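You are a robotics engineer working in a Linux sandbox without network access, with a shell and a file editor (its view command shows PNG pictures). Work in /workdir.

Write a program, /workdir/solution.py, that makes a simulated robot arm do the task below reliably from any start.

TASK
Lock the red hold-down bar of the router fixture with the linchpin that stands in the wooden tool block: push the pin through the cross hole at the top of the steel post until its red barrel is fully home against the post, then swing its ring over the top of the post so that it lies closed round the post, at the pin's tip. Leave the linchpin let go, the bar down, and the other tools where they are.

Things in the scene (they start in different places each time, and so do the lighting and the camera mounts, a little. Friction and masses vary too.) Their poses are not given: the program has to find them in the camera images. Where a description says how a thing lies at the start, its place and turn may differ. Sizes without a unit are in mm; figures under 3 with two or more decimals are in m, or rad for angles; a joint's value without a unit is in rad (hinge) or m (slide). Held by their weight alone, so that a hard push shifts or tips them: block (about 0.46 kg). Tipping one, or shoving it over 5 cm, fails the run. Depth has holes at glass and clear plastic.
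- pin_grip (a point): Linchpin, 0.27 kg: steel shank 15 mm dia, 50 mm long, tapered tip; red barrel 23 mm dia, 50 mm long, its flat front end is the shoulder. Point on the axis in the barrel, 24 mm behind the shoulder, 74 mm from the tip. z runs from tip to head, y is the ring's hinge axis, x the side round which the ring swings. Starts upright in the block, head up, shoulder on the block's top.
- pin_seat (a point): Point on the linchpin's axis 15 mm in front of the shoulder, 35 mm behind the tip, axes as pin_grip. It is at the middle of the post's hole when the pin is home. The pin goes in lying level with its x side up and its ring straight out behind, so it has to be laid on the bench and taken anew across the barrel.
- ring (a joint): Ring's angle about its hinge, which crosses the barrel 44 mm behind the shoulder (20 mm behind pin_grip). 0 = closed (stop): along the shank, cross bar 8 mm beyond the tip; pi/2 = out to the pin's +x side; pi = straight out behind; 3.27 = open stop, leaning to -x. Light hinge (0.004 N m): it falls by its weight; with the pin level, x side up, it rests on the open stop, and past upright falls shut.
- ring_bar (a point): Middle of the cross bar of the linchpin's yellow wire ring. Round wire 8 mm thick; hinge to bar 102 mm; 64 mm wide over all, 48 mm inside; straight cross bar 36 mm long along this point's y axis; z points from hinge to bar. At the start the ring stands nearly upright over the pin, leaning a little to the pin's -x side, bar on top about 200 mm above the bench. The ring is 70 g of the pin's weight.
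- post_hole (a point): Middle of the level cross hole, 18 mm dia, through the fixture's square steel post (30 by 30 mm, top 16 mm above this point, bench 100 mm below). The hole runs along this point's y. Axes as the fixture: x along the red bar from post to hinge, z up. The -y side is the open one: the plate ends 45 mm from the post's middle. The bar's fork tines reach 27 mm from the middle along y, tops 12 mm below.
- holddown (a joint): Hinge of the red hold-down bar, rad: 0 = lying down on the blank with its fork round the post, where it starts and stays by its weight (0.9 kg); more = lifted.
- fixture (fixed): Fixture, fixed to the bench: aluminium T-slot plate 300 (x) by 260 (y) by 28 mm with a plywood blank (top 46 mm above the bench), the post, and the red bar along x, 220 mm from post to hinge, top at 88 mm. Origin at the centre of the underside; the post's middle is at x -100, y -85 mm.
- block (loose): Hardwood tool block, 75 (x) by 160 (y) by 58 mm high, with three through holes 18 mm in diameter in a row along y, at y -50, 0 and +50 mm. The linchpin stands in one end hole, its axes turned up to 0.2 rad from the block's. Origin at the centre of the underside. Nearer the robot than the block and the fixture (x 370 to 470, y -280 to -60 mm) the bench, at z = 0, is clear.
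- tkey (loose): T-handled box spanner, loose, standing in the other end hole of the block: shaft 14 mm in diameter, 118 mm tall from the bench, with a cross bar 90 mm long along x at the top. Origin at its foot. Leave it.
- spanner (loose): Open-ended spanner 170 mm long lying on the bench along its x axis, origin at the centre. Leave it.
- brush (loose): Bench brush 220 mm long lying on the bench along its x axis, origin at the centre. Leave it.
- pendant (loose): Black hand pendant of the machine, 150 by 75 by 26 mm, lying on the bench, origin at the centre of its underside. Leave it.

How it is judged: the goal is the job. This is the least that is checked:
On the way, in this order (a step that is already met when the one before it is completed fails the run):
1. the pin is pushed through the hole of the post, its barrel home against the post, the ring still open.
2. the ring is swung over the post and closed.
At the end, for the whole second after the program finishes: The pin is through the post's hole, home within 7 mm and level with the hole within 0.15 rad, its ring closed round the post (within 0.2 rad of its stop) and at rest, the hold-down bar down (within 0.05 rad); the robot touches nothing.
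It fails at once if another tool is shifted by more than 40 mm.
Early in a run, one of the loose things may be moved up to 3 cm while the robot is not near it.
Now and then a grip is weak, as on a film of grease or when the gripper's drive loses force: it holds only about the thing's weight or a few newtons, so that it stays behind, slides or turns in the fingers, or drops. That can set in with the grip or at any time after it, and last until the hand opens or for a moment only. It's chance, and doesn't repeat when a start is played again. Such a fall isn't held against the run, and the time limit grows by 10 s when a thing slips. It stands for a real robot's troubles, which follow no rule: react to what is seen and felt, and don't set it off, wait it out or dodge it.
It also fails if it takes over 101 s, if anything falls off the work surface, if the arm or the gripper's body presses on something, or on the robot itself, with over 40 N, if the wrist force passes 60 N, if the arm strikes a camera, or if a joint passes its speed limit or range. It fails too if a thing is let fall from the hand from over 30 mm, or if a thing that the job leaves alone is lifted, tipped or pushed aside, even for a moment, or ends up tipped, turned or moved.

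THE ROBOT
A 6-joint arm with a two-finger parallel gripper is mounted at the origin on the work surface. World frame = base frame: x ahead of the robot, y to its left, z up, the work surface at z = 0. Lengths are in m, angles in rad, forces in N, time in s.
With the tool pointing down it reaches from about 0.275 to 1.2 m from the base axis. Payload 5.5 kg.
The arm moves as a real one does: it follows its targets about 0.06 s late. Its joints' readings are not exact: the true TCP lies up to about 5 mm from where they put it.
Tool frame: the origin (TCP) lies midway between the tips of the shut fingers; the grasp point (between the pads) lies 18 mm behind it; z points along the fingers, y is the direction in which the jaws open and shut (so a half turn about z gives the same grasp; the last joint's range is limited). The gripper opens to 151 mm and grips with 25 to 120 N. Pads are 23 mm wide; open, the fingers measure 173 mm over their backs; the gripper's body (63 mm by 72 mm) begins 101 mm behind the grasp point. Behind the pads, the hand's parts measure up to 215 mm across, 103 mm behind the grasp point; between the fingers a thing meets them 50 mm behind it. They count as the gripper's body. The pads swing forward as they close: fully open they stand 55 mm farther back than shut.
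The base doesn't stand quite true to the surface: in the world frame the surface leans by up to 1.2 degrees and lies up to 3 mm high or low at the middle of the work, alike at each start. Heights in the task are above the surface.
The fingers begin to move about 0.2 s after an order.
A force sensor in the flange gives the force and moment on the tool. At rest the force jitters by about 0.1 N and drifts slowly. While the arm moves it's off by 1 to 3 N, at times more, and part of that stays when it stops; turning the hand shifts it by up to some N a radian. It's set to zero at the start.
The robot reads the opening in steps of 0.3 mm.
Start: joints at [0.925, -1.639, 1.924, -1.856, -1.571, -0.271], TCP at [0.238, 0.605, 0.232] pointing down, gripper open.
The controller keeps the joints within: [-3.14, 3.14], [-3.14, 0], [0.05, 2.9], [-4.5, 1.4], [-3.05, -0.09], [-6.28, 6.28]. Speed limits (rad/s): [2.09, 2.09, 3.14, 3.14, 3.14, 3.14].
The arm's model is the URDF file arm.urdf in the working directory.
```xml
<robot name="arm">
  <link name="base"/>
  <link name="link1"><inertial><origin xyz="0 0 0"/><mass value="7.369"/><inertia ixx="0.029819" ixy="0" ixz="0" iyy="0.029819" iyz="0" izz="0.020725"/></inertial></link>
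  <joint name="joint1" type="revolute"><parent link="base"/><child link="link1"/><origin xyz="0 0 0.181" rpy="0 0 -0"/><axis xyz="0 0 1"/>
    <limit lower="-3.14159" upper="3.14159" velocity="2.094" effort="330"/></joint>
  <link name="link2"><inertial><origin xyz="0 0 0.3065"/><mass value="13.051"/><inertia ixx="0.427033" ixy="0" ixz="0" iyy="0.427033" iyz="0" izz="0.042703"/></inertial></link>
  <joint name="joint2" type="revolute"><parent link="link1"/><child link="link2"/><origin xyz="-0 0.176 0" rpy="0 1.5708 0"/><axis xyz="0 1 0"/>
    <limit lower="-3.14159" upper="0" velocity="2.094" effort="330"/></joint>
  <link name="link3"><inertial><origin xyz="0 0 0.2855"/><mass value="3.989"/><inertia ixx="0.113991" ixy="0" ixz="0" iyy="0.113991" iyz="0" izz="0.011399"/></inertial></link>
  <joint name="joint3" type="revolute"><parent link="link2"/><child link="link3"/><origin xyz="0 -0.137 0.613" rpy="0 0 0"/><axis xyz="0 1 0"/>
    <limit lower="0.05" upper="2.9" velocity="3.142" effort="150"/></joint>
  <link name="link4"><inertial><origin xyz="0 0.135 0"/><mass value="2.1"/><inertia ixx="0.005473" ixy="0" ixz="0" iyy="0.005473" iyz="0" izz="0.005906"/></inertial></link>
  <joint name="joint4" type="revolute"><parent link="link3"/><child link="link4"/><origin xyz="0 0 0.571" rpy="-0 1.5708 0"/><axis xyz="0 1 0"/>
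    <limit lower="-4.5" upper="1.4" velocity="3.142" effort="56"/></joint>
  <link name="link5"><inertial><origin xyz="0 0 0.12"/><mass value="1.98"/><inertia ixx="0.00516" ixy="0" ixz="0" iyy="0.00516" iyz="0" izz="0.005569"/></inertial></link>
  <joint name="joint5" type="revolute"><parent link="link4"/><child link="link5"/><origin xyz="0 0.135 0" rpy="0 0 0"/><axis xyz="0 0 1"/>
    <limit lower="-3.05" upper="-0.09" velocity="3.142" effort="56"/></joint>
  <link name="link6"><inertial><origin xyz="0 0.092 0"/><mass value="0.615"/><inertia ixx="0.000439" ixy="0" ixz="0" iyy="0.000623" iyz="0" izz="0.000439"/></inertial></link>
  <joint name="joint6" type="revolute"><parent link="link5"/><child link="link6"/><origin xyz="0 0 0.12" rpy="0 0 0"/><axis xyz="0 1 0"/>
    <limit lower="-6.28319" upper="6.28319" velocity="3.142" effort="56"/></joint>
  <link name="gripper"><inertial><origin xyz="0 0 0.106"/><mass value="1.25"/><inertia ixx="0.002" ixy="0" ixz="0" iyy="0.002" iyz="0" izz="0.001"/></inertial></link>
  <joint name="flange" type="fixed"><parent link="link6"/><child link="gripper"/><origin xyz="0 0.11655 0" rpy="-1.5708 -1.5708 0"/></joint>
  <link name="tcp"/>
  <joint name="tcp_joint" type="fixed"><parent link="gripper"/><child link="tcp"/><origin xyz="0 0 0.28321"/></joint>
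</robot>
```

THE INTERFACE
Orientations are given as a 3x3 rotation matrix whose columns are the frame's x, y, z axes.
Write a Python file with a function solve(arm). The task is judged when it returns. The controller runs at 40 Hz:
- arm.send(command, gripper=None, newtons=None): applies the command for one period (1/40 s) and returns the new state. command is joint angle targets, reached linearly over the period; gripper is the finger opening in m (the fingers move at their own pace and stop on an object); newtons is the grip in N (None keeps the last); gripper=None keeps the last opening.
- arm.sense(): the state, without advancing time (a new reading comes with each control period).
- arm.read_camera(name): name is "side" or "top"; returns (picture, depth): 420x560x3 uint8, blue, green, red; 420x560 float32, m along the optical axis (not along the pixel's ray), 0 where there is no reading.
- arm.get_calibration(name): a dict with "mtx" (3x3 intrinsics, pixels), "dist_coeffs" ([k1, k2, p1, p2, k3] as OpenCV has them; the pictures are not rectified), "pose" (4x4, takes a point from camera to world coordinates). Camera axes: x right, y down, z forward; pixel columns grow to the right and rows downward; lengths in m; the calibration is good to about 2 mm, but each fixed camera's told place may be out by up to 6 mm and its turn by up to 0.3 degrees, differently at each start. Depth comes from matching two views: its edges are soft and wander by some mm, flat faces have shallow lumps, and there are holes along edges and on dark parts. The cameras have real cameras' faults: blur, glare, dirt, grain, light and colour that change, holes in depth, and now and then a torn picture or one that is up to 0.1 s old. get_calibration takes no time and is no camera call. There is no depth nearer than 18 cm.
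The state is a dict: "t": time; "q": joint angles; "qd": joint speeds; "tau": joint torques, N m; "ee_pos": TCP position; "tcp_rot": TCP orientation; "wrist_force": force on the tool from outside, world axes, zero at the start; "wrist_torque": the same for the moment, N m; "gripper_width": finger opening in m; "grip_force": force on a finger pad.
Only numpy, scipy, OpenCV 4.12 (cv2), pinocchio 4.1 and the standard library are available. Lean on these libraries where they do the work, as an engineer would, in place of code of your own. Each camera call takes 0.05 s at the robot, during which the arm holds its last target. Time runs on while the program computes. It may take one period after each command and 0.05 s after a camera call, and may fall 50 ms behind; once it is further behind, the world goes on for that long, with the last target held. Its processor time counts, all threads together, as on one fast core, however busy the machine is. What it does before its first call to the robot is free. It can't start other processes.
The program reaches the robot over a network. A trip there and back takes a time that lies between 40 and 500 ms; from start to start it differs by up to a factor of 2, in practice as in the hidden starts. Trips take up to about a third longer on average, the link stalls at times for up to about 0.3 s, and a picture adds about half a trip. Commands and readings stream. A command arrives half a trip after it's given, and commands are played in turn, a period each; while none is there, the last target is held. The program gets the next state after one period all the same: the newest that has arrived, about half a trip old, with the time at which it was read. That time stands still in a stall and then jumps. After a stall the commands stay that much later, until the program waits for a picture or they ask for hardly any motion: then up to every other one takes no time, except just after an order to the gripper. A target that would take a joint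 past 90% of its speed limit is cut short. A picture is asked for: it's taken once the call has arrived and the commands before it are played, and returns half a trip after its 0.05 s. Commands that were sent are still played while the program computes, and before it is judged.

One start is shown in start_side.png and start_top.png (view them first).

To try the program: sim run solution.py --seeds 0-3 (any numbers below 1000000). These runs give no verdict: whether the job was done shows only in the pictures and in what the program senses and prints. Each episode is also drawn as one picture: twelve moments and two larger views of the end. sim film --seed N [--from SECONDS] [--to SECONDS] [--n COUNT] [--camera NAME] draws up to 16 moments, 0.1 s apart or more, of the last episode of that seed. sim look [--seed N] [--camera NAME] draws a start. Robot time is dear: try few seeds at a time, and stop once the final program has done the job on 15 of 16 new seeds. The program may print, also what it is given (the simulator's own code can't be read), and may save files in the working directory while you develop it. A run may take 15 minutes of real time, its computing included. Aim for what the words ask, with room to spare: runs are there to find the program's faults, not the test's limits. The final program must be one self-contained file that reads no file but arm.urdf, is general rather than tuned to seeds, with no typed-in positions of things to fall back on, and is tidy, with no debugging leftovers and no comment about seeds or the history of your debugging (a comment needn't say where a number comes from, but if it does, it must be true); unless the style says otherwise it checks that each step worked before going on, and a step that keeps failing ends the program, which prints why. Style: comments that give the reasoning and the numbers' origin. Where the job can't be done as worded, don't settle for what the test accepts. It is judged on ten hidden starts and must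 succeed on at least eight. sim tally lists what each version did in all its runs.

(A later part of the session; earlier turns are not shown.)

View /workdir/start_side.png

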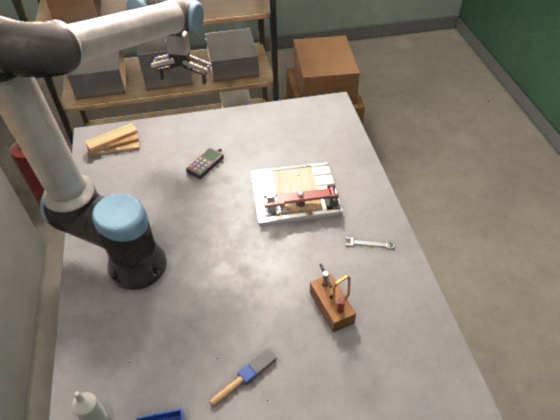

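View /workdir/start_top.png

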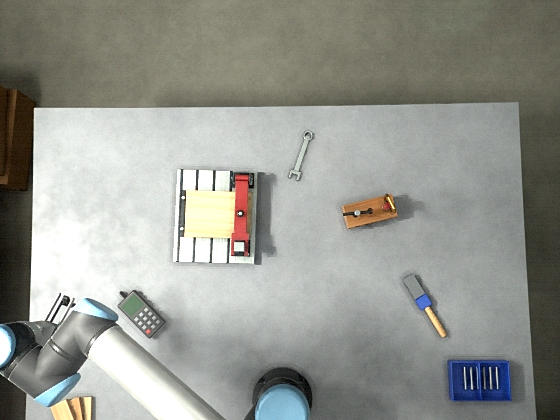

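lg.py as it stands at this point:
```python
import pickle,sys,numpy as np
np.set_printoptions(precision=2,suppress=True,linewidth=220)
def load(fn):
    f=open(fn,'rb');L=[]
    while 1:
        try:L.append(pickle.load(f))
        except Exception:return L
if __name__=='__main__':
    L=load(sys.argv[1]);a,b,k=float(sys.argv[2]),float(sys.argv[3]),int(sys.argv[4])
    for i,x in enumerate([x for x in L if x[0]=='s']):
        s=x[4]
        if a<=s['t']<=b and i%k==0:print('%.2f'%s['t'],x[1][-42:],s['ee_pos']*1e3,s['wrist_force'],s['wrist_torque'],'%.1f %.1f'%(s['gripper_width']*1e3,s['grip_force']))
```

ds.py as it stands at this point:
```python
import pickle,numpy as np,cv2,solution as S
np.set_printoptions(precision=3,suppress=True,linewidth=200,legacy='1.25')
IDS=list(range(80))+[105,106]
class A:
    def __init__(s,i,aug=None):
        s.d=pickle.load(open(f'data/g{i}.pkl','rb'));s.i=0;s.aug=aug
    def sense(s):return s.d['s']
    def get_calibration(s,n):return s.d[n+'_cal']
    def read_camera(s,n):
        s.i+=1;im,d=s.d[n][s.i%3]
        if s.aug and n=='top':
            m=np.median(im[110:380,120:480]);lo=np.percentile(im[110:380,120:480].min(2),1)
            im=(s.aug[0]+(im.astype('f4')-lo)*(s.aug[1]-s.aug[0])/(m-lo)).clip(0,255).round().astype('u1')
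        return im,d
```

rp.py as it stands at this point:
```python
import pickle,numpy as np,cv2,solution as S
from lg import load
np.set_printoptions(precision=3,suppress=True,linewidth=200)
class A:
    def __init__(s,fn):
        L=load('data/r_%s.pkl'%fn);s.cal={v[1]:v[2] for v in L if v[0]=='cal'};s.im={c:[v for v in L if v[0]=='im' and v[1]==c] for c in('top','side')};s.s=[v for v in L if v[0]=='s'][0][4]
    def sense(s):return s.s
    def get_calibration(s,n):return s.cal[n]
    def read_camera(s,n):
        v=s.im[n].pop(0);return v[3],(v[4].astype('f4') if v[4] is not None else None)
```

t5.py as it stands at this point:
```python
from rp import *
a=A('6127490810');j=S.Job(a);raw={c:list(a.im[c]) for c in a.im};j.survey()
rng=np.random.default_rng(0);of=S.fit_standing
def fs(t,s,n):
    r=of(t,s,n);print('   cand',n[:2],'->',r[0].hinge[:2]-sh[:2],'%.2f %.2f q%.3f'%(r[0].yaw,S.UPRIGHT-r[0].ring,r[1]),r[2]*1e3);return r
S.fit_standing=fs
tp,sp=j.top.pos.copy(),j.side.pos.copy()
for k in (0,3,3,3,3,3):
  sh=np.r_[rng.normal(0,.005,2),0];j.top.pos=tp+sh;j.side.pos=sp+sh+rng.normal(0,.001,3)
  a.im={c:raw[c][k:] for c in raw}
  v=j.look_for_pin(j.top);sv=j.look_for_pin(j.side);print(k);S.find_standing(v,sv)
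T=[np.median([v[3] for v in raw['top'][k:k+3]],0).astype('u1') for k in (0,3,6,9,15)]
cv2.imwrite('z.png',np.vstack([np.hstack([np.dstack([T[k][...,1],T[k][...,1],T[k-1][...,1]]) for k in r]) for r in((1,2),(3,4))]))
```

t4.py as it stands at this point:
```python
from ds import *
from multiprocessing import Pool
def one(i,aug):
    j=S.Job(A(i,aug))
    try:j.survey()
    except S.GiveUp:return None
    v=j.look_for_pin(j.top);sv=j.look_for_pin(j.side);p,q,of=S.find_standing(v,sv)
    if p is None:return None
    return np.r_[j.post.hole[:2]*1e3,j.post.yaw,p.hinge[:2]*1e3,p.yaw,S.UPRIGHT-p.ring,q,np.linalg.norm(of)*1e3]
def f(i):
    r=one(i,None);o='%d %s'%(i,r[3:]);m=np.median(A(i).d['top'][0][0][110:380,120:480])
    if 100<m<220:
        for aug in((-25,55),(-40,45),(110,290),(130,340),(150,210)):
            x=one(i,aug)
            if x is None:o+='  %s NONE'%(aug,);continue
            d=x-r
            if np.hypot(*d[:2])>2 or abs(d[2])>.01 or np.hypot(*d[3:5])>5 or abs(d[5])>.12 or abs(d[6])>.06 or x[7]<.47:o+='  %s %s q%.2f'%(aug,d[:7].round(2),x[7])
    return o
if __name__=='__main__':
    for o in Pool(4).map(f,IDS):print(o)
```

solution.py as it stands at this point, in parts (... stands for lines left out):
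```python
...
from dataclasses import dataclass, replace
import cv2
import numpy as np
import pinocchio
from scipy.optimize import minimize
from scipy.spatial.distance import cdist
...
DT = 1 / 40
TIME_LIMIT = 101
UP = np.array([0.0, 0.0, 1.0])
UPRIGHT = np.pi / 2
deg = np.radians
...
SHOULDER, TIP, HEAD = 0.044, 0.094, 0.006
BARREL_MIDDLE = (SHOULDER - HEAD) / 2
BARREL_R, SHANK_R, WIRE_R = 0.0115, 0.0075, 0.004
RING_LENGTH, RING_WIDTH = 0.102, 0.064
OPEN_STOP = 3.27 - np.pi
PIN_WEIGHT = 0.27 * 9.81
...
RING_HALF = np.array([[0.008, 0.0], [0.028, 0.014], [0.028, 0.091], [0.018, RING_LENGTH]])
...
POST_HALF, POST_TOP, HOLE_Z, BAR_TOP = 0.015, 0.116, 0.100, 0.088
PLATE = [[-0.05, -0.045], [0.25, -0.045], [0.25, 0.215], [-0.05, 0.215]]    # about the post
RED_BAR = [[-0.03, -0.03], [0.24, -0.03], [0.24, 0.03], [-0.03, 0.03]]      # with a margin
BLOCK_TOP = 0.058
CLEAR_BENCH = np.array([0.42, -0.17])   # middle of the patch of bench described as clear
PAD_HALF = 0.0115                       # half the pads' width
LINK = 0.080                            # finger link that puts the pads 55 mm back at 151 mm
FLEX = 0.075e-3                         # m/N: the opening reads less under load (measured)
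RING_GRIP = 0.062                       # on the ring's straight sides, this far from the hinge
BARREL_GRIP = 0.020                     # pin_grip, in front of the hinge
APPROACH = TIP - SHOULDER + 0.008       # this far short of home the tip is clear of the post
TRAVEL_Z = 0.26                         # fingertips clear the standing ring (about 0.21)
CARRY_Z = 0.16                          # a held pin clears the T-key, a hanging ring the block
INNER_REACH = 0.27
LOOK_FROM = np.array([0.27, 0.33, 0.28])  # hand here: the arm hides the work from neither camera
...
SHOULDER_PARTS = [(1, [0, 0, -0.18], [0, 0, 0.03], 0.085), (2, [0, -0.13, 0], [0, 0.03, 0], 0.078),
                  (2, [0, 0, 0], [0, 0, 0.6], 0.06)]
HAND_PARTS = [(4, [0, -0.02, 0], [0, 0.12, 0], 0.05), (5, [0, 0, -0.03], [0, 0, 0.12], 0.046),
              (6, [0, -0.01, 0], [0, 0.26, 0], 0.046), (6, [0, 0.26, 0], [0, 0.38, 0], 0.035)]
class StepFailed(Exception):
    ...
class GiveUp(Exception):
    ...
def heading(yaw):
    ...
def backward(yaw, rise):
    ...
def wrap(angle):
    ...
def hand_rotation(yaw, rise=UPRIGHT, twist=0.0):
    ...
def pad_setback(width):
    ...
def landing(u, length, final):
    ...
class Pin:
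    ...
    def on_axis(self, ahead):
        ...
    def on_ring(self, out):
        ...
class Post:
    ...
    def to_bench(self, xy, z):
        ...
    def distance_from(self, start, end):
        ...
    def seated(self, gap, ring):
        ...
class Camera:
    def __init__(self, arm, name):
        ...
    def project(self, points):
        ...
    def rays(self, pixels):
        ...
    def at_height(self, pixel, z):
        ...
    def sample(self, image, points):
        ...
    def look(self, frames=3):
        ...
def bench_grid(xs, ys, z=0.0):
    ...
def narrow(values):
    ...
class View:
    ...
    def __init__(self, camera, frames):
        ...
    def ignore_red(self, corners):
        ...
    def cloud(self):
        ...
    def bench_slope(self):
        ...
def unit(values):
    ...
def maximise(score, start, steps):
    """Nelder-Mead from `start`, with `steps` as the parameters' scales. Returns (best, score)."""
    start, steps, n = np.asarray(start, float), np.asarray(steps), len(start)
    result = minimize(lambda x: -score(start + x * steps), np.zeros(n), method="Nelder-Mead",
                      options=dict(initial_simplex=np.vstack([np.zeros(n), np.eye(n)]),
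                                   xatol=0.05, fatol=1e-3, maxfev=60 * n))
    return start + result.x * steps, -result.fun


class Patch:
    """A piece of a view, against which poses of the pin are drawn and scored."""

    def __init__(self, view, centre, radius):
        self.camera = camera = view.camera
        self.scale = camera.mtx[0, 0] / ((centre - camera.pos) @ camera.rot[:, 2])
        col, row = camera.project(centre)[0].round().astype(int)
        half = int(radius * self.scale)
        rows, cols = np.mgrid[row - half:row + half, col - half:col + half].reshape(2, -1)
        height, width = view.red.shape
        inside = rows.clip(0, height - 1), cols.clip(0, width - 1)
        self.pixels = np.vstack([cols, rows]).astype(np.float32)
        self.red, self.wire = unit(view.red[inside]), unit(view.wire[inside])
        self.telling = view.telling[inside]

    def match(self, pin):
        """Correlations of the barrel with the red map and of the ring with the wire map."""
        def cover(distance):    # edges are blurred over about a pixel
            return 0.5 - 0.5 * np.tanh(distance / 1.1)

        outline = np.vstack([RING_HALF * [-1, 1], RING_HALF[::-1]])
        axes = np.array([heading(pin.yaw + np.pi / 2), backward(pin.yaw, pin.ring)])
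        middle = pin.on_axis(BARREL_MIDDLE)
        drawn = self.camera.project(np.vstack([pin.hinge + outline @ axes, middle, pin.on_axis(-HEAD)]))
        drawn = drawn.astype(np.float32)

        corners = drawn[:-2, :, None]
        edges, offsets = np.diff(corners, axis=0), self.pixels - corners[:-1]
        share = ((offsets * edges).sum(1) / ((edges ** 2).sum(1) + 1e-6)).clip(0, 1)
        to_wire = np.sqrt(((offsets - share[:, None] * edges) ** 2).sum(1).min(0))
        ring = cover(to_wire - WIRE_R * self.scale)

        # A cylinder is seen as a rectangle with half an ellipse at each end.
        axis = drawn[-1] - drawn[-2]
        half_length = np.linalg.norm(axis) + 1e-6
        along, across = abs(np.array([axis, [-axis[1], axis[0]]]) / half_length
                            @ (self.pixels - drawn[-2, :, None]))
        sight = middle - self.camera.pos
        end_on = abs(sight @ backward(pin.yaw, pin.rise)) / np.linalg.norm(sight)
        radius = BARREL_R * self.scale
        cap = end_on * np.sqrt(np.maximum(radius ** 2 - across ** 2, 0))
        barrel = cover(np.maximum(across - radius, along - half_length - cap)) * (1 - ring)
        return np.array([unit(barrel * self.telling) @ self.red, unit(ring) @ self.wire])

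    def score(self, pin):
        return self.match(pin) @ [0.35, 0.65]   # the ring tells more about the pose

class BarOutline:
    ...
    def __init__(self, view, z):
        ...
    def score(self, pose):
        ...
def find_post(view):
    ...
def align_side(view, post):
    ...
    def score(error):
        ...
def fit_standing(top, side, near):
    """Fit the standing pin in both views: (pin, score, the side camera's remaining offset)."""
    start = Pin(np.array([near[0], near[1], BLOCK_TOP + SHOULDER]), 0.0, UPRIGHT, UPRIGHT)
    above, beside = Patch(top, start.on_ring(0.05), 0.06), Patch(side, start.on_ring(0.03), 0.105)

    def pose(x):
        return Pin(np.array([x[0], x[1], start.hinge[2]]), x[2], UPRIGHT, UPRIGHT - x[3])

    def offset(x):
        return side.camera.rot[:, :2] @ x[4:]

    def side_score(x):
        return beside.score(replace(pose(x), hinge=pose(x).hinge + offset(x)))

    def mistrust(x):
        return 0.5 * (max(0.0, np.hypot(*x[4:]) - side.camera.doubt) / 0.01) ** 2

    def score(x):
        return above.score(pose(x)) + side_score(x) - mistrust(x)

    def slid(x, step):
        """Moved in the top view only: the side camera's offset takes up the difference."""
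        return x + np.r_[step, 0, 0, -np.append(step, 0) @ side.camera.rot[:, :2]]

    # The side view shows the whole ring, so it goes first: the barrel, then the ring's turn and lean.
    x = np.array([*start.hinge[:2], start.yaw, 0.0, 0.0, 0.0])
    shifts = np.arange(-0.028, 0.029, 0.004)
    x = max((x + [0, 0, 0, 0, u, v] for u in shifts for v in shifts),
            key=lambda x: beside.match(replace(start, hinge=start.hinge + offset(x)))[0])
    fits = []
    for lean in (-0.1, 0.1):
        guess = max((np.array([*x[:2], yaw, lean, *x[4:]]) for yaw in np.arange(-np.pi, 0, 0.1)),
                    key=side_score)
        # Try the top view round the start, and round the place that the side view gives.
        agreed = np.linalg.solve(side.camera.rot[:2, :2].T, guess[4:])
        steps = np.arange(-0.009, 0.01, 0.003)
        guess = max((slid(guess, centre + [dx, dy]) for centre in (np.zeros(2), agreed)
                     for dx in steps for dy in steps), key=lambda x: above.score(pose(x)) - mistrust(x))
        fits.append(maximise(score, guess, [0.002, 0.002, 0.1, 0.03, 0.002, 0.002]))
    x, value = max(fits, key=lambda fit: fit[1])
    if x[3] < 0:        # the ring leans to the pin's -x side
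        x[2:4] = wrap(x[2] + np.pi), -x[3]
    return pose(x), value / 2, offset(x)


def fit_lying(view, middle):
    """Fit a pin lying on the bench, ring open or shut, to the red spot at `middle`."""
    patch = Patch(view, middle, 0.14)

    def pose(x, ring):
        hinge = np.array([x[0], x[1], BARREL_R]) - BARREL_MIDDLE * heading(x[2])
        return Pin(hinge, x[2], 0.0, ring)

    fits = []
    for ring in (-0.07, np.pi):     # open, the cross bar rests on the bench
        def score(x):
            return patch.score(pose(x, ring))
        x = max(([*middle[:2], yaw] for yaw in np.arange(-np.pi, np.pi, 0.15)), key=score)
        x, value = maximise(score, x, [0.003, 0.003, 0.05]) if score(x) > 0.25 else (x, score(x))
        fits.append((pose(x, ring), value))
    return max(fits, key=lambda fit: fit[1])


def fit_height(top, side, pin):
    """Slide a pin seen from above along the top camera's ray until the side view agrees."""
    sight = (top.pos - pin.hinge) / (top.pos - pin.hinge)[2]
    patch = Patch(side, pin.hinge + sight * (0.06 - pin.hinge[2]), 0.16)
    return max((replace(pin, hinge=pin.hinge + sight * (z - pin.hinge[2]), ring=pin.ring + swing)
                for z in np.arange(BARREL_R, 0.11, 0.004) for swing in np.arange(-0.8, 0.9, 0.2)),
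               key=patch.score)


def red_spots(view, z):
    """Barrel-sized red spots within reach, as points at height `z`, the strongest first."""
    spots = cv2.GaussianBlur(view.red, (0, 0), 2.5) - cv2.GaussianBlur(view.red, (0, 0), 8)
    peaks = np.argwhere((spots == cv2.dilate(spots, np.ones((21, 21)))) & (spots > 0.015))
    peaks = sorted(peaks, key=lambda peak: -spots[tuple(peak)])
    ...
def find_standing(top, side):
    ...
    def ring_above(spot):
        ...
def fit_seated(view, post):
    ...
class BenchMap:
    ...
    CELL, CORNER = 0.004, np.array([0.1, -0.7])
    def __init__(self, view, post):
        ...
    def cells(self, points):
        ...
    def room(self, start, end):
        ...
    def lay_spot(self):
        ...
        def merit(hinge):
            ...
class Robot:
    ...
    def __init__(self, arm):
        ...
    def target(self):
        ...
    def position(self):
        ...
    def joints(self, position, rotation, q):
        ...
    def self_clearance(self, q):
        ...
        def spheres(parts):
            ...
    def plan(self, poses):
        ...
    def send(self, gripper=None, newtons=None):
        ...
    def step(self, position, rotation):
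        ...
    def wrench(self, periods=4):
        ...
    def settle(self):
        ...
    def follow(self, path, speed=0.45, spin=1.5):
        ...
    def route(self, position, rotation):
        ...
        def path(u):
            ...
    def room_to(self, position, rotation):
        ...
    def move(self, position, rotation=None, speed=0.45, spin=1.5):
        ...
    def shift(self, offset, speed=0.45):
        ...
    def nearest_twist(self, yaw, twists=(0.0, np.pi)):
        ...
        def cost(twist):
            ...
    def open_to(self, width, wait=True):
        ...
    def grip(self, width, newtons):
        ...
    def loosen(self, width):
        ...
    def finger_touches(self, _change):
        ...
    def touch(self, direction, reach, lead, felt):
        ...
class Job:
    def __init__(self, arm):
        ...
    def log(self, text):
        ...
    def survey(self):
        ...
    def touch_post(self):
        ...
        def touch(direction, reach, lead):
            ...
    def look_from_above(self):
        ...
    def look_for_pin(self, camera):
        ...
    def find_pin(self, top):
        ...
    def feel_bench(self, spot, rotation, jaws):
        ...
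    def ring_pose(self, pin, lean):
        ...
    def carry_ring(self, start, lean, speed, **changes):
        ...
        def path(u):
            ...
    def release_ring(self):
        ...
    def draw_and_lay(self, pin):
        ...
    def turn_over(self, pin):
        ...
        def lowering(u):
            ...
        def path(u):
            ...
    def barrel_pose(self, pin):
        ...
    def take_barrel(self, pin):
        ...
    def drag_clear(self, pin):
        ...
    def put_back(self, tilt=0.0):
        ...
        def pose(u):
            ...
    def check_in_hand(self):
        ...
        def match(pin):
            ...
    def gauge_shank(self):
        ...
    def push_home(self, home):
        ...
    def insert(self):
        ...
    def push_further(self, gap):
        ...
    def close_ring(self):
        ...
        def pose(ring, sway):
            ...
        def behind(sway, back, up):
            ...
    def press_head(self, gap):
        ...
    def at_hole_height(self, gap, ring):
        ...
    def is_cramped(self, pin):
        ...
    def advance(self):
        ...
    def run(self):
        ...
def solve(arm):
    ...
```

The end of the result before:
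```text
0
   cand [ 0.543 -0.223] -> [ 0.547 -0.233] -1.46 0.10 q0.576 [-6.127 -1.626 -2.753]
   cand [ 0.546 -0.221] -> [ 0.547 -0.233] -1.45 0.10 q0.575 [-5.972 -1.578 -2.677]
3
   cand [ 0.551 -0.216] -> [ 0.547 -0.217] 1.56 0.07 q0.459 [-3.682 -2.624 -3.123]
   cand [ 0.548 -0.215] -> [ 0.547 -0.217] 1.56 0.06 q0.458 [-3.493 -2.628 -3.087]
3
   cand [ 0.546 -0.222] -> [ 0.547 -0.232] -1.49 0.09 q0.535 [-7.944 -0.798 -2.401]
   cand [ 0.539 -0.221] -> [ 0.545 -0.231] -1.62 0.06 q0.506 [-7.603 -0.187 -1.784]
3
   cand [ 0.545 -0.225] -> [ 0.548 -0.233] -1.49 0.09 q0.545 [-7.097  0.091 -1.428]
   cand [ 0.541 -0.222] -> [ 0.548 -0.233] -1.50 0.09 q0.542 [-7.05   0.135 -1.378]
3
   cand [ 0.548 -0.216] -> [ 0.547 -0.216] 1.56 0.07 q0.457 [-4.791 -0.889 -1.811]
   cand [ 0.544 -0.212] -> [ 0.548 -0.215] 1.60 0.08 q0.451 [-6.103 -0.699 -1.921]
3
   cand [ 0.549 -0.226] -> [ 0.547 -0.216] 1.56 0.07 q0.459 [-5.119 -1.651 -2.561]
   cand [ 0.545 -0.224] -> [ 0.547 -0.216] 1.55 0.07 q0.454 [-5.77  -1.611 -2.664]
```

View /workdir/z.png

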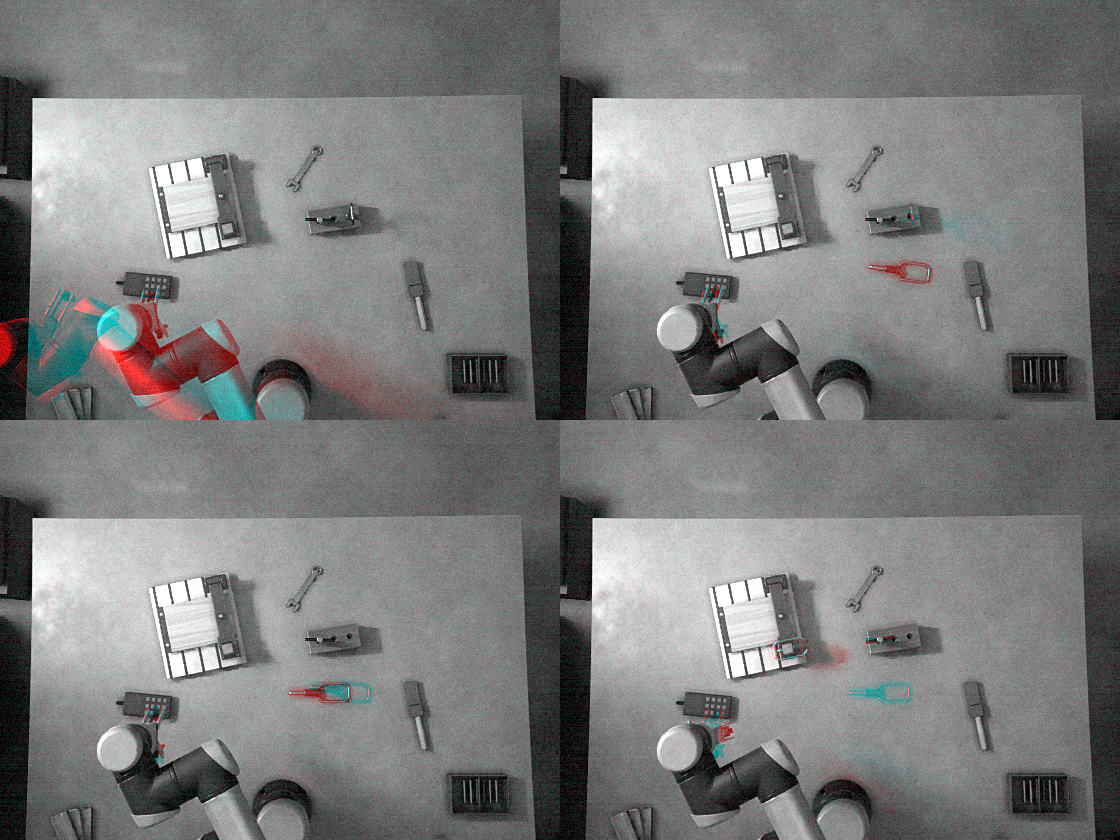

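```bash
cd /workdir && python3 lg.py data/r_6127490810.pkl 90.6 94 4; sim film --seed 134 --from 90.8 --to 93.8 --n 16 --camera side > o2.txt; sim film --seed 134 --from 88 --to 96 --n 16 --camera top >> o2.txt; python3 - <<'E'
import cv2,numpy as np,re
T=[]
for f,(a,b,c0,d) in zip(re.findall(r'/workdir\S+',open('/workdir/o2.txt').read()),((.33,.73,.38,.62),(.33,.73,.42,.66))):
    im=cv2.imread(f);h,w=im.shape[0]//4,im.shape[1]//4
    T+=[cv2.resize(im[r*h+int(h*a):r*h+int(h*b),c*w+int(w*c0):c*w+int(w*d)],(200,250),interpolation=cv2.INTER_CUBIC) for r in range(4) for c in range(4)]
cv2.imwrite('z.png',np.vstack([np.hstack(T[i:i+8]) for i in range(0,32,8)]))
E
```

View /workdir/z.png

```text
90.66 advance/close_ring/move/follow/step [544.72  -6.29 143.18] [-2.84  2.65 -1.42] [-2.24 -0.47 -0.07] 26.1 0.0
90.77 advance/close_ring/move/follow/step [545.02  -7.85 143.17] [-2.95  2.51 -1.49] [-2.22 -0.47 -0.04] 26.1 0.0
90.86 advance/close_ring/move/follow/step [545.08  -8.17 143.19] [-2.64  2.25 -0.88] [-2.19 -0.46 -0.05] 26.1 0.0
90.97 advance/close_ring/move/follow/step [545.22  -7.88 141.15] [-2.68  1.72  2.23] [-1.89 -0.37 -0.02] 26.1 0.0
91.06 advance/close_ring/move/follow/step [544.93  -5.62 128.13] [-2.9   0.71  0.92] [-1.99 -0.41 -0.05] 26.1 0.0
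91.16 advance/close_ring/move/follow/step [543.37  -0.96 105.98] [-2.03  1.84 -2.44] [-2.36 -0.46 -0.03] 26.1 0.0
91.26 advance/close_ring/move/follow/step [542.13   1.93  93.45] [-2.56  1.9  -3.81] [-2.42 -0.47  0.01] 26.1 0.0
91.36 advance/close_ring/move/follow/step [542.33   2.4   91.79] [-2.62  0.74  1.06] [-2.19 -0.46 -0.04] 26.1 0.0
91.47 advance/close_ring/move/follow/step [541.72   7.19  86.68] [-3.26  0.43  0.65] [-2.17 -0.44 -0.04] 26.1 0.0
91.57 advance/close_ring/move/follow/step [539.67  16.61  76.95] [-2.63  2.49 -0.87] [-2.17 -0.46 -0.03] 26.1 0.0
91.66 run/advance/close_ring/follow/step [537.59  24.96  68.45] [-3.74  2.56 -2.01] [-2.16 -0.44 -0.01] 26.1 0.0
91.76 run/advance/close_ring/follow/step [536.55  29.13  64.24] [-2.52  2.24 -2.34] [-2.16 -0.44  0.  ] 26.1 0.0
91.86 run/advance/close_ring/follow/step [536.69  29.33  63.94] [-2.86  1.56 -1.35] [-2.19 -0.45 -0.02] 26.1 0.0
91.96 run/advance/close_ring/follow/step [536.8   29.07  64.22] [-3.12  1.83 -1.29] [-2.19 -0.46 -0.03] 26.1 0.0
92.06 run/advance/close_ring/follow/step [536.89  28.78  64.94] [-2.77  1.42 -1.68] [-2.2  -0.46 -0.02] 26.1 0.0
92.16 run/advance/close_ring/follow/step [537.02  28.18  66.41] [-2.87  1.45 -2.32] [-2.18 -0.47 -0.03] 26.1 0.0
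92.26 run/advance/close_ring/follow/step [537.2   27.29  68.84] [-2.93  0.84 -2.51] [-2.17 -0.46 -0.02] 26.1 0.0
92.37 run/advance/close_ring/follow/step [537.48  25.98  72.81] [-2.87  1.82 -1.47] [-2.12 -0.45 -0.03] 26.1 0.0
92.46 run/advance/close_ring/follow/step [537.77  24.71  77.36] [-3.3   1.53 -2.54] [-2.2  -0.45 -0.02] 26.1 0.2
92.56 run/advance/close_ring/follow/step [538.09  23.37  83.7 ] [-1.74  1.2  -1.99] [-2.11 -0.43 -0.02] 26.1 0.2
92.66 run/advance/close_ring/follow/step [538.38  22.34  91.49] [-2.71  1.04 -2.86] [-1.99 -0.43 -0.03] 26.1 0.2
92.76 run/advance/close_ring/follow/step [538.52  21.97 100.68] [-3.46  1.52 -2.04] [-1.85 -0.4  -0.02] 26.1 0.2
92.87 run/advance/close_ring/follow/step [538.47  22.76 112.1 ] [-1.5  -0.45 -1.92] [-1.67 -0.37 -0.02] 26.1 0.2
92.97 run/advance/close_ring/follow/step [538.11  25.06 123.67] [-2.63 -0.79 -1.29] [-1.47 -0.32 -0.02] 26.1 0.2
93.05 run/advance/close_ring/follow/step [537.54  28.46 133.5 ] [-3.94 -0.58 -0.77] [-1.4  -0.3  -0.02] 26.1 0.3
93.17 run/advance/close_ring/follow/step [536.22  35.68 147.14] [-1.28 -0.71 -0.09] [-1.3  -0.28 -0.02] 26.1 0.5
93.26 run/advance/close_ring/follow/step [534.82  43.38 157.43] [-1.42 -3.17  0.84] [-1.31 -0.28 -0.02] 26.1 0.9
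93.35 run/advance/close_ring/follow/step [533.    52.92 166.75] [-3.46 -0.73  1.88] [-0.78 -0.17 -0.04] 26.1 0.5
93.47 run/advance/close_ring/follow/step [530.05  67.47 176.4 ] [-3.06  0.59  0.75] [-0.23 -0.07 -0.03] 26.1 0.3
93.56 run/advance/close_ring/follow/step [527.48  80.27 181.9 ] [-3.13  0.41  1.94] [ 0.13  0.03 -0.04] 26.1 0.2
93.66 run/advance/close_ring/follow/step [525.    92.05 185.95] [-2.54  1.82  1.77] [ 0.59  0.11 -0.03] 26.1 0.0
93.76 run/advance/close_ring/follow/step [523.04 101.81 188.7 ] [-2.37  1.85  0.7 ] [ 0.85  0.15 -0.05] 26.1 0.0
93.86 run/advance/close_ring/follow/step [520.98 111.62 189.73] [-3.62  3.04  1.78] [ 1.14  0.23 -0.04] 26.1 0.0
93.96 run/advance/close_ring/follow/step [518.79 123.13 188.28] [-2.66  2.76  1.38] [ 1.34  0.25 -0.04] 26.1 0.0
```

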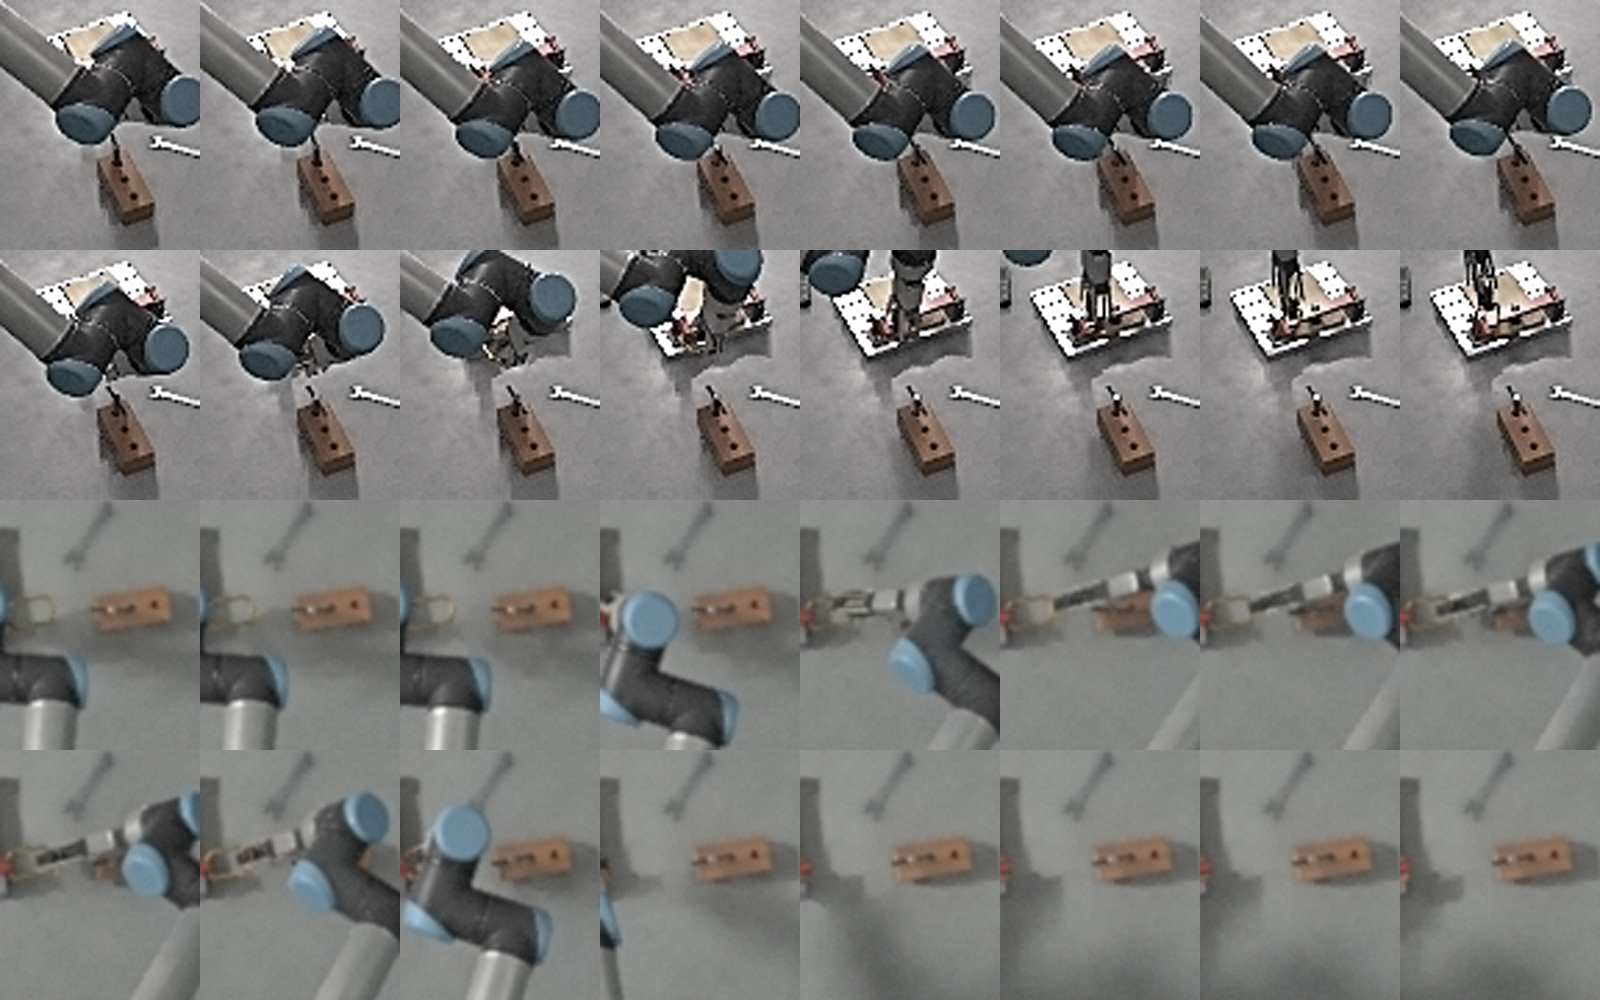

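```bash
cd /workdir && cat > t6.py <<'E'
from ds import *
import rp
R=[]
for i in IDS+['6127490810']:
    j=S.Job(A(i) if isinstance(i,int) else rp.A(i));raw={c:list(j.arm.im[c]) for c in j.arm.im} if not isinstance(i,int) else None
    j.survey()
    if raw:j.arm.im=raw
    v=j.look_for_pin(j.top);sv=j.look_for_pin(j.side);p,q,of=S.find_standing(v,sv)
    c=v.cloud();d=np.hypot(*(c-p.hinge)[:,:2].T);ok=np.array([j.post.distance_from(x,x)>0.06 for x in c[d<.16]]);c=c[d<.16];z0=np.percentile(c[:,2],30)
    l=(c-j.post.hole)@S.heading(j.post.yaw);b=c[(c[:,2]>z0+.035)&(l<-.07)]
    u=(b[:,:2].mean(0)-p.hinge[:2]);n=np.linalg.norm(u);u/=n;k=p.hinge[:2]+.1*u
    F=np.array([S.heading(j.post.yaw-np.pi/2),-S.heading(j.post.yaw)])[:,:2]
    kk=F@(k-j.post.hole[:2]);e=min((F@(k+s*.045*u-j.post.hole[:2]) for s in(1,-1)),key=lambda e:e[1]);pp=F@(p.hinge[:2]-j.post.hole[:2])
    R.append((e[1],i,kk*1e3,e*1e3,pp*1e3,n*1e3,len(b),S.wrap(2*(np.arctan2(u[1],u[0])-p.yaw))/2))
for r in sorted(R,key=lambda r:r[0])[:22]:print(r[1],'key',r[2].round(),'end',r[3].round(),'pin',r[4].round(),'%.0f %d %.2f'%r[5:])
print('nearest hole',sorted(round(min(np.linalg.norm(r[2]),np.linalg.norm(r[4]))) for r in R)[:20]);print(np.array([r[5] for r in R]).round(),np.abs([r[7] for r in R]).max())
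E
python3 t6.py
```

```text
22 key [ 42. 270.] end [ 35. 226.] pin [ 58. 369.] 58 68 0.19
60 key [-18. 275.] end [-16. 230.] pin [-20. 375.] 61 58 0.15
11 key [225. 279.] end [222. 234.] pin [233. 379.] 58 61 -0.08
52 key [232. 280.] end [232. 235.] pin [231. 380.] 53 62 0.04
6127490810 key [-43. 286.] end [-44. 241.] pin [-39. 386.] 55 70 0.11
27 key [166. 288.] end [172. 243.] pin [152. 387.] 57 58 0.10
14 key [-32. 289.] end [-30. 244.] pin [-35. 389.] 53 67 0.22
69 key [ 14. 296.] end [ 22. 251.] pin [ -3. 394.] 58 59 0.01
45 key [-21. 297.] end [-22. 252.] pin [-18. 397.] 50 66 0.04
50 key [-84. 297.] end [-73. 254.] pin [-109.  394.] 55 60 0.10
23 key [196. 298.] end [191. 254.] pin [207. 398.] 58 70 0.12
26 key [ 59. 298.] end [ 76. 256.] pin [ 23. 391.] 62 59 0.11
61 key [ 19. 306.] end [ 11. 262.] pin [ 37. 404.] 62 56 -0.09
17 key [ 83. 309.] end [ 74. 265.] pin [101. 407.] 54 68 -0.06
74 key [ 10. 316.] end [  4. 271.] pin [ 22. 415.] 52 64 -0.18
4 key [204. 317.] end [202. 272.] pin [207. 417.] 46 63 0.03
62 key [140. 314.] end [120. 274.] pin [186. 403.] 67 57 0.20
18 key [228. 315.] end [207. 275.] pin [275. 403.] 54 68 0.02
31 key [ 90. 321.] end [ 99. 277.] pin [ 72. 419.] 60 64 -0.18
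36 key [137. 319.] end [121. 277.] pin [171. 413.] 64 62 -0.02
19 key [208. 323.] end [191. 281.] pin [245. 416.] 60 59 0.06
13 key [118. 328.] end [124. 283.] pin [105. 427.] 59 64 -0.00
nearest hole [263, 266, 273, 276, 281, 289, 291, 291, 294, 296, 298, 298, 302, 304, 307, 308, 309, 314, 316, 316]
[58. 60. 60. 51. 46. 50. 50. 62. 51. 56. 61. 58. 55. 59. 53. 64. 55. 54. 54. 60. 44. 57. 58. 58. 53. 54. 62. 57. 67. 58. 55. 60. 48. 64. 47. 47. 64. 60. 58. 64. 55. 53. 50. 55. 54. 50. 40. 51. 61.
 62. 55. 69. 53. 55. 57. 53. 52. 43. 48. 60. 61. 62. 67. 55. 61. 56. 54. 54. 50. 58. 48. 54. 56. 46. 52. 49. 58. 53. 52. 46. 65. 48. 55.] 0.3040240517543942
```

```bash
cd /workdir && cp solution.py sol_v27.py && python3 - <<'E'
s=open('solution.py').read()
def rep(a,b):
    global s
    assert s.count(a)==1,a
    s=s.replace(a,b)
# ---- exhaustive search
rep('''    def match(self, pin):
        """Correlations of the barrel with the red map and of the ring with the wire map."""
''','''    def draw(self, pin):
        """How much of each pixel the barrel covers, and the ring."""
''')
rep('''        return np.array([unit(barrel * self.telling) @ self.red, unit(ring) @ self.wire])

    def score(self, pin):
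        return self.match(pin) @ [0.35, 0.65]   # the ring tells more about the pose
''','''        return barrel * self.telling, ring

    def match(self, pin):
        """Correlations of the barrel with the red map and of the ring with the wire map."""
        barrel, ring = self.draw(pin)
        return np.array([unit(barrel) @ self.red, unit(ring) @ self.wire])

    def score(self, pin):
        return self.match(pin) @ self.WEIGHTS

    def pixel_shifts(self, moves):
        """By how many whole (columns, rows) the drawing shifts when the pin is moved."""
        shifts = self.camera.project(self.centre + moves) - self.camera.project(self.centre)
        return shifts.round().astype(int).reshape(*moves.shape[:-1], 2)

    def scores(self, pin, shifts):
        """The score for many shifts of one drawing at once."""
        reach, total = abs(shifts).max(), 0.0
        for weight, drawing, seen in zip(self.WEIGHTS, self.draw(pin), (self.red, self.wire)):
            drawing = drawing * weight / (np.linalg.norm(drawing - drawing.mean()) + 1e-9)
            drawing, seen = (np.float32(image).reshape(self.size, self.size) for image in (drawing, seen))
            total = total + cv2.matchTemplate(np.pad(seen, reach), drawing, cv2.TM_CCORR)
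        return total[shifts[..., 1] + reach, shifts[..., 0] + reach]
''')
rep('''poses of the pin are drawn and scored."""
''','''poses of the pin are drawn and scored."""
    WEIGHTS = [0.35, 0.65]      # of barrel and ring: the ring tells more about the pose
''')
rep('''        half = int(radius * self.scale)
''','''        half = int(radius * self.scale)
        self.centre, self.size = centre, 2 * half
''')
a=s.index("    def side_score(x):");b=s.index("    x, value = max(fits, key=lambda fit: fit[1])\n    if x[3]")
s=s[:a]+'''    def score(x):
        mistrust = 0.5 * (max(0.0, np.hypot(*x[4:]) - side.camera.doubt) / 0.01) ** 2
        shifted = replace(pose(x), hinge=pose(x).hinge + offset(x))
        return above.score(pose(x)) + beside.score(shifted) - mistrust

    # The score has many false peaks, so try all places, offsets and turns coarsely, for either lean.
    steps = np.arange(-0.024, 0.025, 0.003)
    moves = bench_grid(steps, steps).reshape(-1, 3)
    offsets = moves[np.linalg.norm(moves, axis=1) < side.camera.doubt + 0.002, :2]
    top_shifts = above.pixel_shifts(moves[:, None])
    side_shifts = beside.pixel_shifts(moves[:, None] + offsets @ side.camera.rot[:, :2].T)

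    def best_place(yaw, lean):
        pin = replace(start, yaw=yaw, ring=UPRIGHT - lean)
        table = above.scores(pin, top_shifts) + beside.scores(pin, side_shifts)
        i, j = np.unravel_index(table.argmax(), table.shape)
        return table[i, j], np.r_[start.hinge[:2] + moves[i, :2], yaw, lean, offsets[j]]

    fits = []
    for lean in (-0.1, 0.1):
        _, guess = max((best_place(yaw, lean) for yaw in np.arange(-np.pi, 0, 0.15)), key=lambda fit: fit[0])
        fits.append(maximise(score, guess, [0.002, 0.002, 0.1, 0.03, 0.002, 0.002]))
'''+s[b:]
open('solution.py','w').write(s)
E
python3 t5.py; OMP_NUM_THREADS=1 OPENBLAS_NUM_THREADS=1 python3 t4.py | sed 's/ *([0-9, ]*) NONE//g'
```

```bash
cd /workdir && cat > t7.py <<'E'
exec(open('t6.py').read().split("    F=np.array")[0]+"""
    sp=S.BenchMap(v,j.post).lay_spot();R.append((i,p,k,u,sp))
""")
pickle.dump(R,open('keys.pkl','wb'))
E
sleep 200; python3 t7.py; cat > t8.py <<'E'
import pickle,numpy as np,solution as S,sys
from scipy.spatial.distance import cdist
O=[]
for lift,zw in((.115,.14),(.135,.14),(.135,.17)):
  O=[]
  for i,p,k,u,sp in pickle.load(open('keys.pkl','rb')):
    K=np.array([[*(k+s*u),.113] for s in np.linspace(-.045,.045,19)]+[[*k,z] for z in np.linspace(.06,.113,8)])
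    yaw=-np.pi/2;h0=p.hinge+[0,0,lift];h1=sp+S.heading(yaw)*.06+S.UP*zw;d=1
    for w in np.linspace(0,1,60):
        r=p.ring+w*(S.deg(55)-p.ring);q=S.Pin(h0+w*(h1-h0),p.yaw+w*(yaw-p.yaw),r+S.OPEN_STOP if r+S.OPEN_STOP<np.pi/2 else np.pi/2,r)
        d=min(d,cdist([q.on_axis(a) for a in np.linspace(0,.094,20)],K).min())
    O.append((round((d-.012)*1e3),i))
  print(lift,zw,sorted(O,key=lambda o:o[0])[:12])
E
python3 t8.py
```

```text
0
   cand [ 0.543 -0.223] -> [ 0.547 -0.232] -1.46 0.10 q0.576 [-5.995 -1.566 -2.672]
   cand [ 0.546 -0.221] -> [ 0.547 -0.233] -1.46 0.10 q0.575 [-6.099 -1.579 -2.705]
3
   cand [ 0.551 -0.216] -> [ 0.548 -0.233] -1.49 0.09 q0.542 [-6.414 -1.56  -2.756]
   cand [ 0.548 -0.215] -> [ 0.548 -0.233] -1.49 0.09 q0.541 [-6.362 -1.597 -2.778]
3
   cand [ 0.546 -0.222] -> [ 0.547 -0.233] -1.48 0.09 q0.536 [-7.265 -0.678 -2.149]
   cand [ 0.539 -0.221] -> [ 0.547 -0.233] -1.47 0.09 q0.532 [-7.271 -0.737 -2.204]
3
   cand [ 0.545 -0.225] -> [ 0.548 -0.233] -1.49 0.09 q0.545 [-7.123  0.091 -1.433]
   cand [ 0.541 -0.222] -> [ 0.548 -0.233] -1.50 0.09 q0.542 [-7.107  0.059 -1.459]
3
   cand [ 0.548 -0.216] -> [ 0.547 -0.233] -1.49 0.09 q0.540 [-7.117  0.15  -1.379]
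   cand [ 0.544 -0.212] -> [ 0.547 -0.233] -1.49 0.09 q0.536 [-7.14   0.112 -1.418]
3
   cand [ 0.549 -0.226] -> [ 0.547 -0.233] -1.49 0.09 q0.541 [-7.023 -0.483 -1.924]
   cand [ 0.545 -0.224] -> [ 0.547 -0.233] -1.48 0.09 q0.537 [-7.062 -0.503 -1.95 ]
0 [600.702 -88.842  -1.594   0.083   0.71    2.72 ]
1 [ 460.037 -298.26    -1.608    0.097    0.766    4.913]  (-40, 45) [ 0.26 -0.11  0.    1.66 -0.43 -0.18 -0.01] q0.57  (130, 340) [-3.17 -0.86 -0.   -1.39 -0.8   0.06 -0.02] q0.68
2 [ 631.506 -175.243   -2.102    0.108    0.688    6.077]
3 [ 511.925 -190.117   -1.863    0.124    0.805    5.333]
4 [ 509.196 -268.933   -1.866    0.131    0.736    4.075]  (110, 290) [  0.09  -0.2   -0.    -5.64 -13.38   0.06  -0.05] q0.56
5 [ 566.051 -293.616   -2.089    0.096    0.772    3.579]
6 [ 617.241 -200.688   -1.554    0.094    0.752    5.783]
7 [ 474.047 -209.618   -1.38     0.145    0.728    4.284]  (110, 290) [  0.05  -0.09  -0.     0.35 -14.41   0.05  -0.07] q0.58  (130, 340) [  1.9    0.    -0.01   0.53 -15.17   0.07  -0.07] q0.64
8 [ 578.445 -320.345   -1.727    0.117    0.791    3.458]
9 [502.419 -71.397  -1.439   0.109   0.614   4.428]
10 [ 547.514 -415.511   -1.333    0.147    0.768    1.94 ]
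11 [ 528.97  -372.64    -1.735    0.082    0.623    7.386]
12 [ 451.857 -209.43    -1.876    0.124    0.721    5.371]  (-40, 45) [-0.21 -1.66  0.01  2.1   2.11  0.   -0.03] q0.63  (130, 340) [ -3.25   1.93  -0.01  -5.55 -15.44   0.02  -0.04] q0.57
13 [ 508.791 -385.632   -1.858    0.097    0.717    2.653]
14 [ 527.133 -226.088   -1.573    0.144    0.776    1.819]
15 [ 527.466 -368.411   -1.547    0.129    0.757    6.092]  (-25, 55) [-0.12 -0.29  0.    0.68  9.02  0.01 -0.07] q0.64  (-40, 45) [-0.4  -0.12  0.    1.77  6.76 -0.   -0.04] q0.63
16 [ 491.975 -239.294   -1.18     0.081    0.724    3.173]  (-40, 45) [-0.01 -0.74  0.01  7.09  1.44 -0.02  0.03] q0.62  (110, 290) [-0.12  0.13 -0.01 -0.3  -0.09 -0.02 -0.  ] q0.70  (130, 340) [ 0.15  1.01 -0.03  0.02 -3.61 -0.12 -0.06] q0.61
17 [ 507.695 -273.241   -1.415    0.096    0.759    1.488]
18 [ 549.905 -328.112   -1.395    0.138    0.751    3.077]
19 [ 575.511 -205.546   -1.555    0.081    0.756    4.867]  (110, 290) [ 0.59  0.24 -0.02 -4.31 -3.74  3.15 -0.05] q0.57
20 [ 502.422 -243.871   -1.235    0.079    0.822    5.327]
21 [ 622.282 -163.245   -1.826    0.079    0.703    6.022]
22 [ 582.701 -381.576   -1.487    0.073    0.789    1.043]  (110, 290) [ 2.07 -0.24  0.    1.93 -7.52  0.04  0.05] q0.74  (130, 340) [ 3.5   0.25  0.    2.7  -6.73  0.03  0.04] q0.73
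23 [ 507.1   -294.4     -1.844    0.144    0.778    1.811]  (-40, 45) [-1.3  -0.03  0.   -4.09  3.14  0.01 -0.02] q0.62
24 [ 534.701 -124.793   -1.906    0.082    0.71     3.799]
25 [ 480.491 -220.531   -1.177    0.138    0.762    4.566]  (130, 340) [-1.94 -1.21 -0.   -1.13 -0.98  0.02  0.04] q0.59
26 [ 513.441 -273.98    -1.908    0.14     0.767    8.207]  (130, 340) [  0.04  -0.37  -0.    -7.24 -13.19   0.1   -0.04] q0.67
27 [ 500.395 -215.488   -1.959    0.096    0.825    5.894]  (110, 290) [ 0.57 -0.07 -0.01 -3.46  0.1   3.3  -0.03] q0.63
28 [ 544.804 -403.658   -1.064    0.136    0.732    7.497]
29 [ 498.335 -231.04    -1.621    0.08     0.799    7.075]  (110, 290) [ 0.97  0.19 -0.   -0.29 -5.35  0.06  0.02] q0.60
30 [ 579.036 -247.373   -1.835    0.12     0.681    3.469]  (-25, 55) [-0.08  0.23 -0.   -3.   -0.53  0.13  0.02] q0.54
31 [ 497.684 -222.706   -1.599    0.082    0.72    18.877]  (130, 340) [ 0.28 -0.42 -0.   -5.72 -4.23 -0.1  -0.05] q0.58
32 [ 536.52  -142.477   -1.407    0.087    0.767    2.961]
33 [ 548.775 -315.662   -1.7      0.089    0.702    3.319]
34 [ 524.952 -230.813   -1.174    0.083    0.811    4.037]
35 [ 514.199 -340.04    -1.334    0.13     0.751    6.809]
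36 [ 573.24  -341.566   -1.274    0.135    0.73     5.545]
37 [ 487.299 -129.225   -1.899    0.102    0.72     2.746]
38 [ 526.388 -326.993   -1.708    0.101    0.744    0.859]  (-40, 45) [-0.46  0.26  0.   -1.28  0.38 -0.16  0.01] q0.56
39 [ 602.544 -131.157   -1.801    0.1      0.687    7.125]
40 [ 558.781 -251.842   -1.874    0.134    0.776    6.333]
41 [ 577.61  -265.9     -1.325    0.094    0.695    5.768]  (130, 340) [-1.96 -1.45 -0.01 -3.06 -0.95  0.01 -0.01] q0.64
42 [ 526.024 -197.139   -1.173    0.086    0.723    2.834]  (130, 340) [-3.02 -0.8  -0.01 -0.72 -1.23 -0.02  0.  ] q0.51
43 [ 591.287 -211.986   -1.638    0.128    0.742    6.526]  (-40, 45) [-0.15  0.09 -0.   -1.17  0.49  0.13  0.01] q0.56
44 [ 573.298 -238.927   -1.738    0.133    0.756    5.188]
45 [ 574.432 -417.616   -1.36     0.163    0.765    0.696]
46 [ 554.14  -324.314   -1.315    0.135    0.778    3.136]
47 [ 522.94  -280.808   -1.151    0.137    0.69     2.639]
48 [ 554.516 -104.28    -1.784    0.098    0.676    3.2  ]  (-25, 55) [-0.01  0.05 -0.   -4.35  4.6   0.02  0.01] q0.60  (-40, 45) [ 0.01  0.    0.   -3.6   2.67  0.13  0.12] q0.60
49 [ 543.932 -274.883   -1.12     0.099    0.774    7.473]  (130, 340) [-1.42 -0.31 -0.01 -1.76 -1.36  0.07 -0.01] q0.69
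50 [ 493.697 -284.05    -1.591    0.141    0.698    5.031]
51 [ 588.621 -385.391   -1.254    0.127    0.766    2.45 ]  (-25, 55) [ 0.14  0.18 -0.   -5.31  6.56  0.   -0.05] q0.61  (-40, 45) [ 0.1   0.16 -0.    5.88  7.32 -0.   -0.02] q0.54
52 [ 570.486 -318.591   -1.954    0.086    0.702    5.9  ]  (130, 340) [ 0.71 -0.76 -0.    0.14 -3.94  0.22 -0.01] q0.50
53 [ 550.296 -307.04    -1.493    0.14     0.732    5.664]
54 [ 500.05  -230.295   -1.817    0.135    0.654    7.158]
55 [ 505.882 -130.065   -1.144    0.105    0.791    4.246]  (130, 340) [ 0.33 -0.81 -0.01 -4.47 -2.47 -0.08 -0.01] q0.60
56 [ 525.536 -138.997   -1.762    0.102    0.58    11.53 ]
57 [ 578.998 -307.903   -1.396    0.111    0.713    3.094]
58 [ 616.758 -130.151   -1.913    0.094    0.669    7.475]  (-25, 55) [ 0.3  -0.94  0.01  1.31  6.49 -0.07 -0.04] q0.53  (-40, 45) [ 0.42 -1.21  0.01  0.4   6.11  0.02 -0.05] q0.55  (110, 290) [-0.22  0.54 -0.02  0.8   4.62 -0.13 -0.  ] q0.58
59 [ 542.008 -222.246   -1.105    0.095    0.777    4.695]
60 [ 569.546 -382.843   -1.398    0.138    0.652    7.686]
61 [ 550.301 -265.616   -1.161    0.143    0.622    1.473]
62 [ 523.513 -188.525   -1.445    0.117    0.762    2.037]  (110, 290) [ 0.17 -0.05 -0.   -2.07  4.97 -0.02 -0.08] q0.63  (130, 340) [ 1.29 -0.16 -0.   -2.35  5.75 -0.05 -0.1 ] q0.57
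63 [ 498.495 -141.626   -1.755    0.075    0.778    5.396]
64 [ 557.586 -341.865   -1.453    0.15     0.77     0.556]  (-25, 55) [ 0.1  -0.43  0.   -5.27 -0.89 -0.03  0.02] q0.63
65 [ 649.79  -217.91    -2.187    0.07     0.66     6.404]
66 [ 586.241 -269.898   -1.613    0.101    0.699   10.561]
67 [ 564.443 -297.175   -1.872    0.102    0.77     5.274]
68 [ 572.853 -202.57    -1.432    0.12     0.726    4.285]
69 [ 569.09  -294.41    -1.587    0.133    0.628    1.923]
70 [ 628.502 -313.795   -2.037    0.074    0.802    5.655]
71 [ 494.834 -169.184   -1.846    0.133    0.734    4.047]  (-40, 45) [-0.61 -0.54  0.   -3.68  5.44 -0.02 -0.06] q0.54
72 [ 620.115 -213.664   -1.946    0.086    0.645    3.082]
73 [ 482.259 -257.54    -2.016    0.103    0.796    2.509]  (-40, 45) [ 0.15  1.45 -0.01  0.95  1.71 -0.08  0.03] q0.47
74 [ 545.706 -242.053   -1.155    0.147    0.772   20.182]
75 [ 582.773 -257.723   -1.061    0.129    0.707    3.538]
76 [ 488.044 -281.704   -1.384    0.102    0.691    1.877]
77 [ 552.152 -270.497   -1.87     0.076    0.743    1.072]
78 [ 517.099 -184.03    -1.818    0.077    0.733   12.218]
79 [ 498.571 -191.118   -1.647    0.129    0.806    0.433]
105 [ 557.989 -280.668   -1.421    0.087    0.648    6.869]
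106 [ 594.061 -112.045   -2.       0.036    0.616    2.676]
```

```text
0.115 0.14 [(17, 37), (18, 28), (19, 58), (21, 106), (23, 2), (23, 39), (23, 48), (25, 24), (26, 3), (26, 21), (26, 63), (28, 10)]
0.135 0.14 [(20, 28), (20, 37), (21, 58), (23, 106), (25, 39), (25, 48), (26, 2), (27, 24), (28, 21), (28, 63), (29, 3), (31, 10)]
0.135 0.17 [(23, 28), (23, 37), (24, 58), (25, 106), (28, 2), (28, 39), (28, 48), (29, 24), (30, 21), (30, 63), (31, 3), (33, 10)]
```

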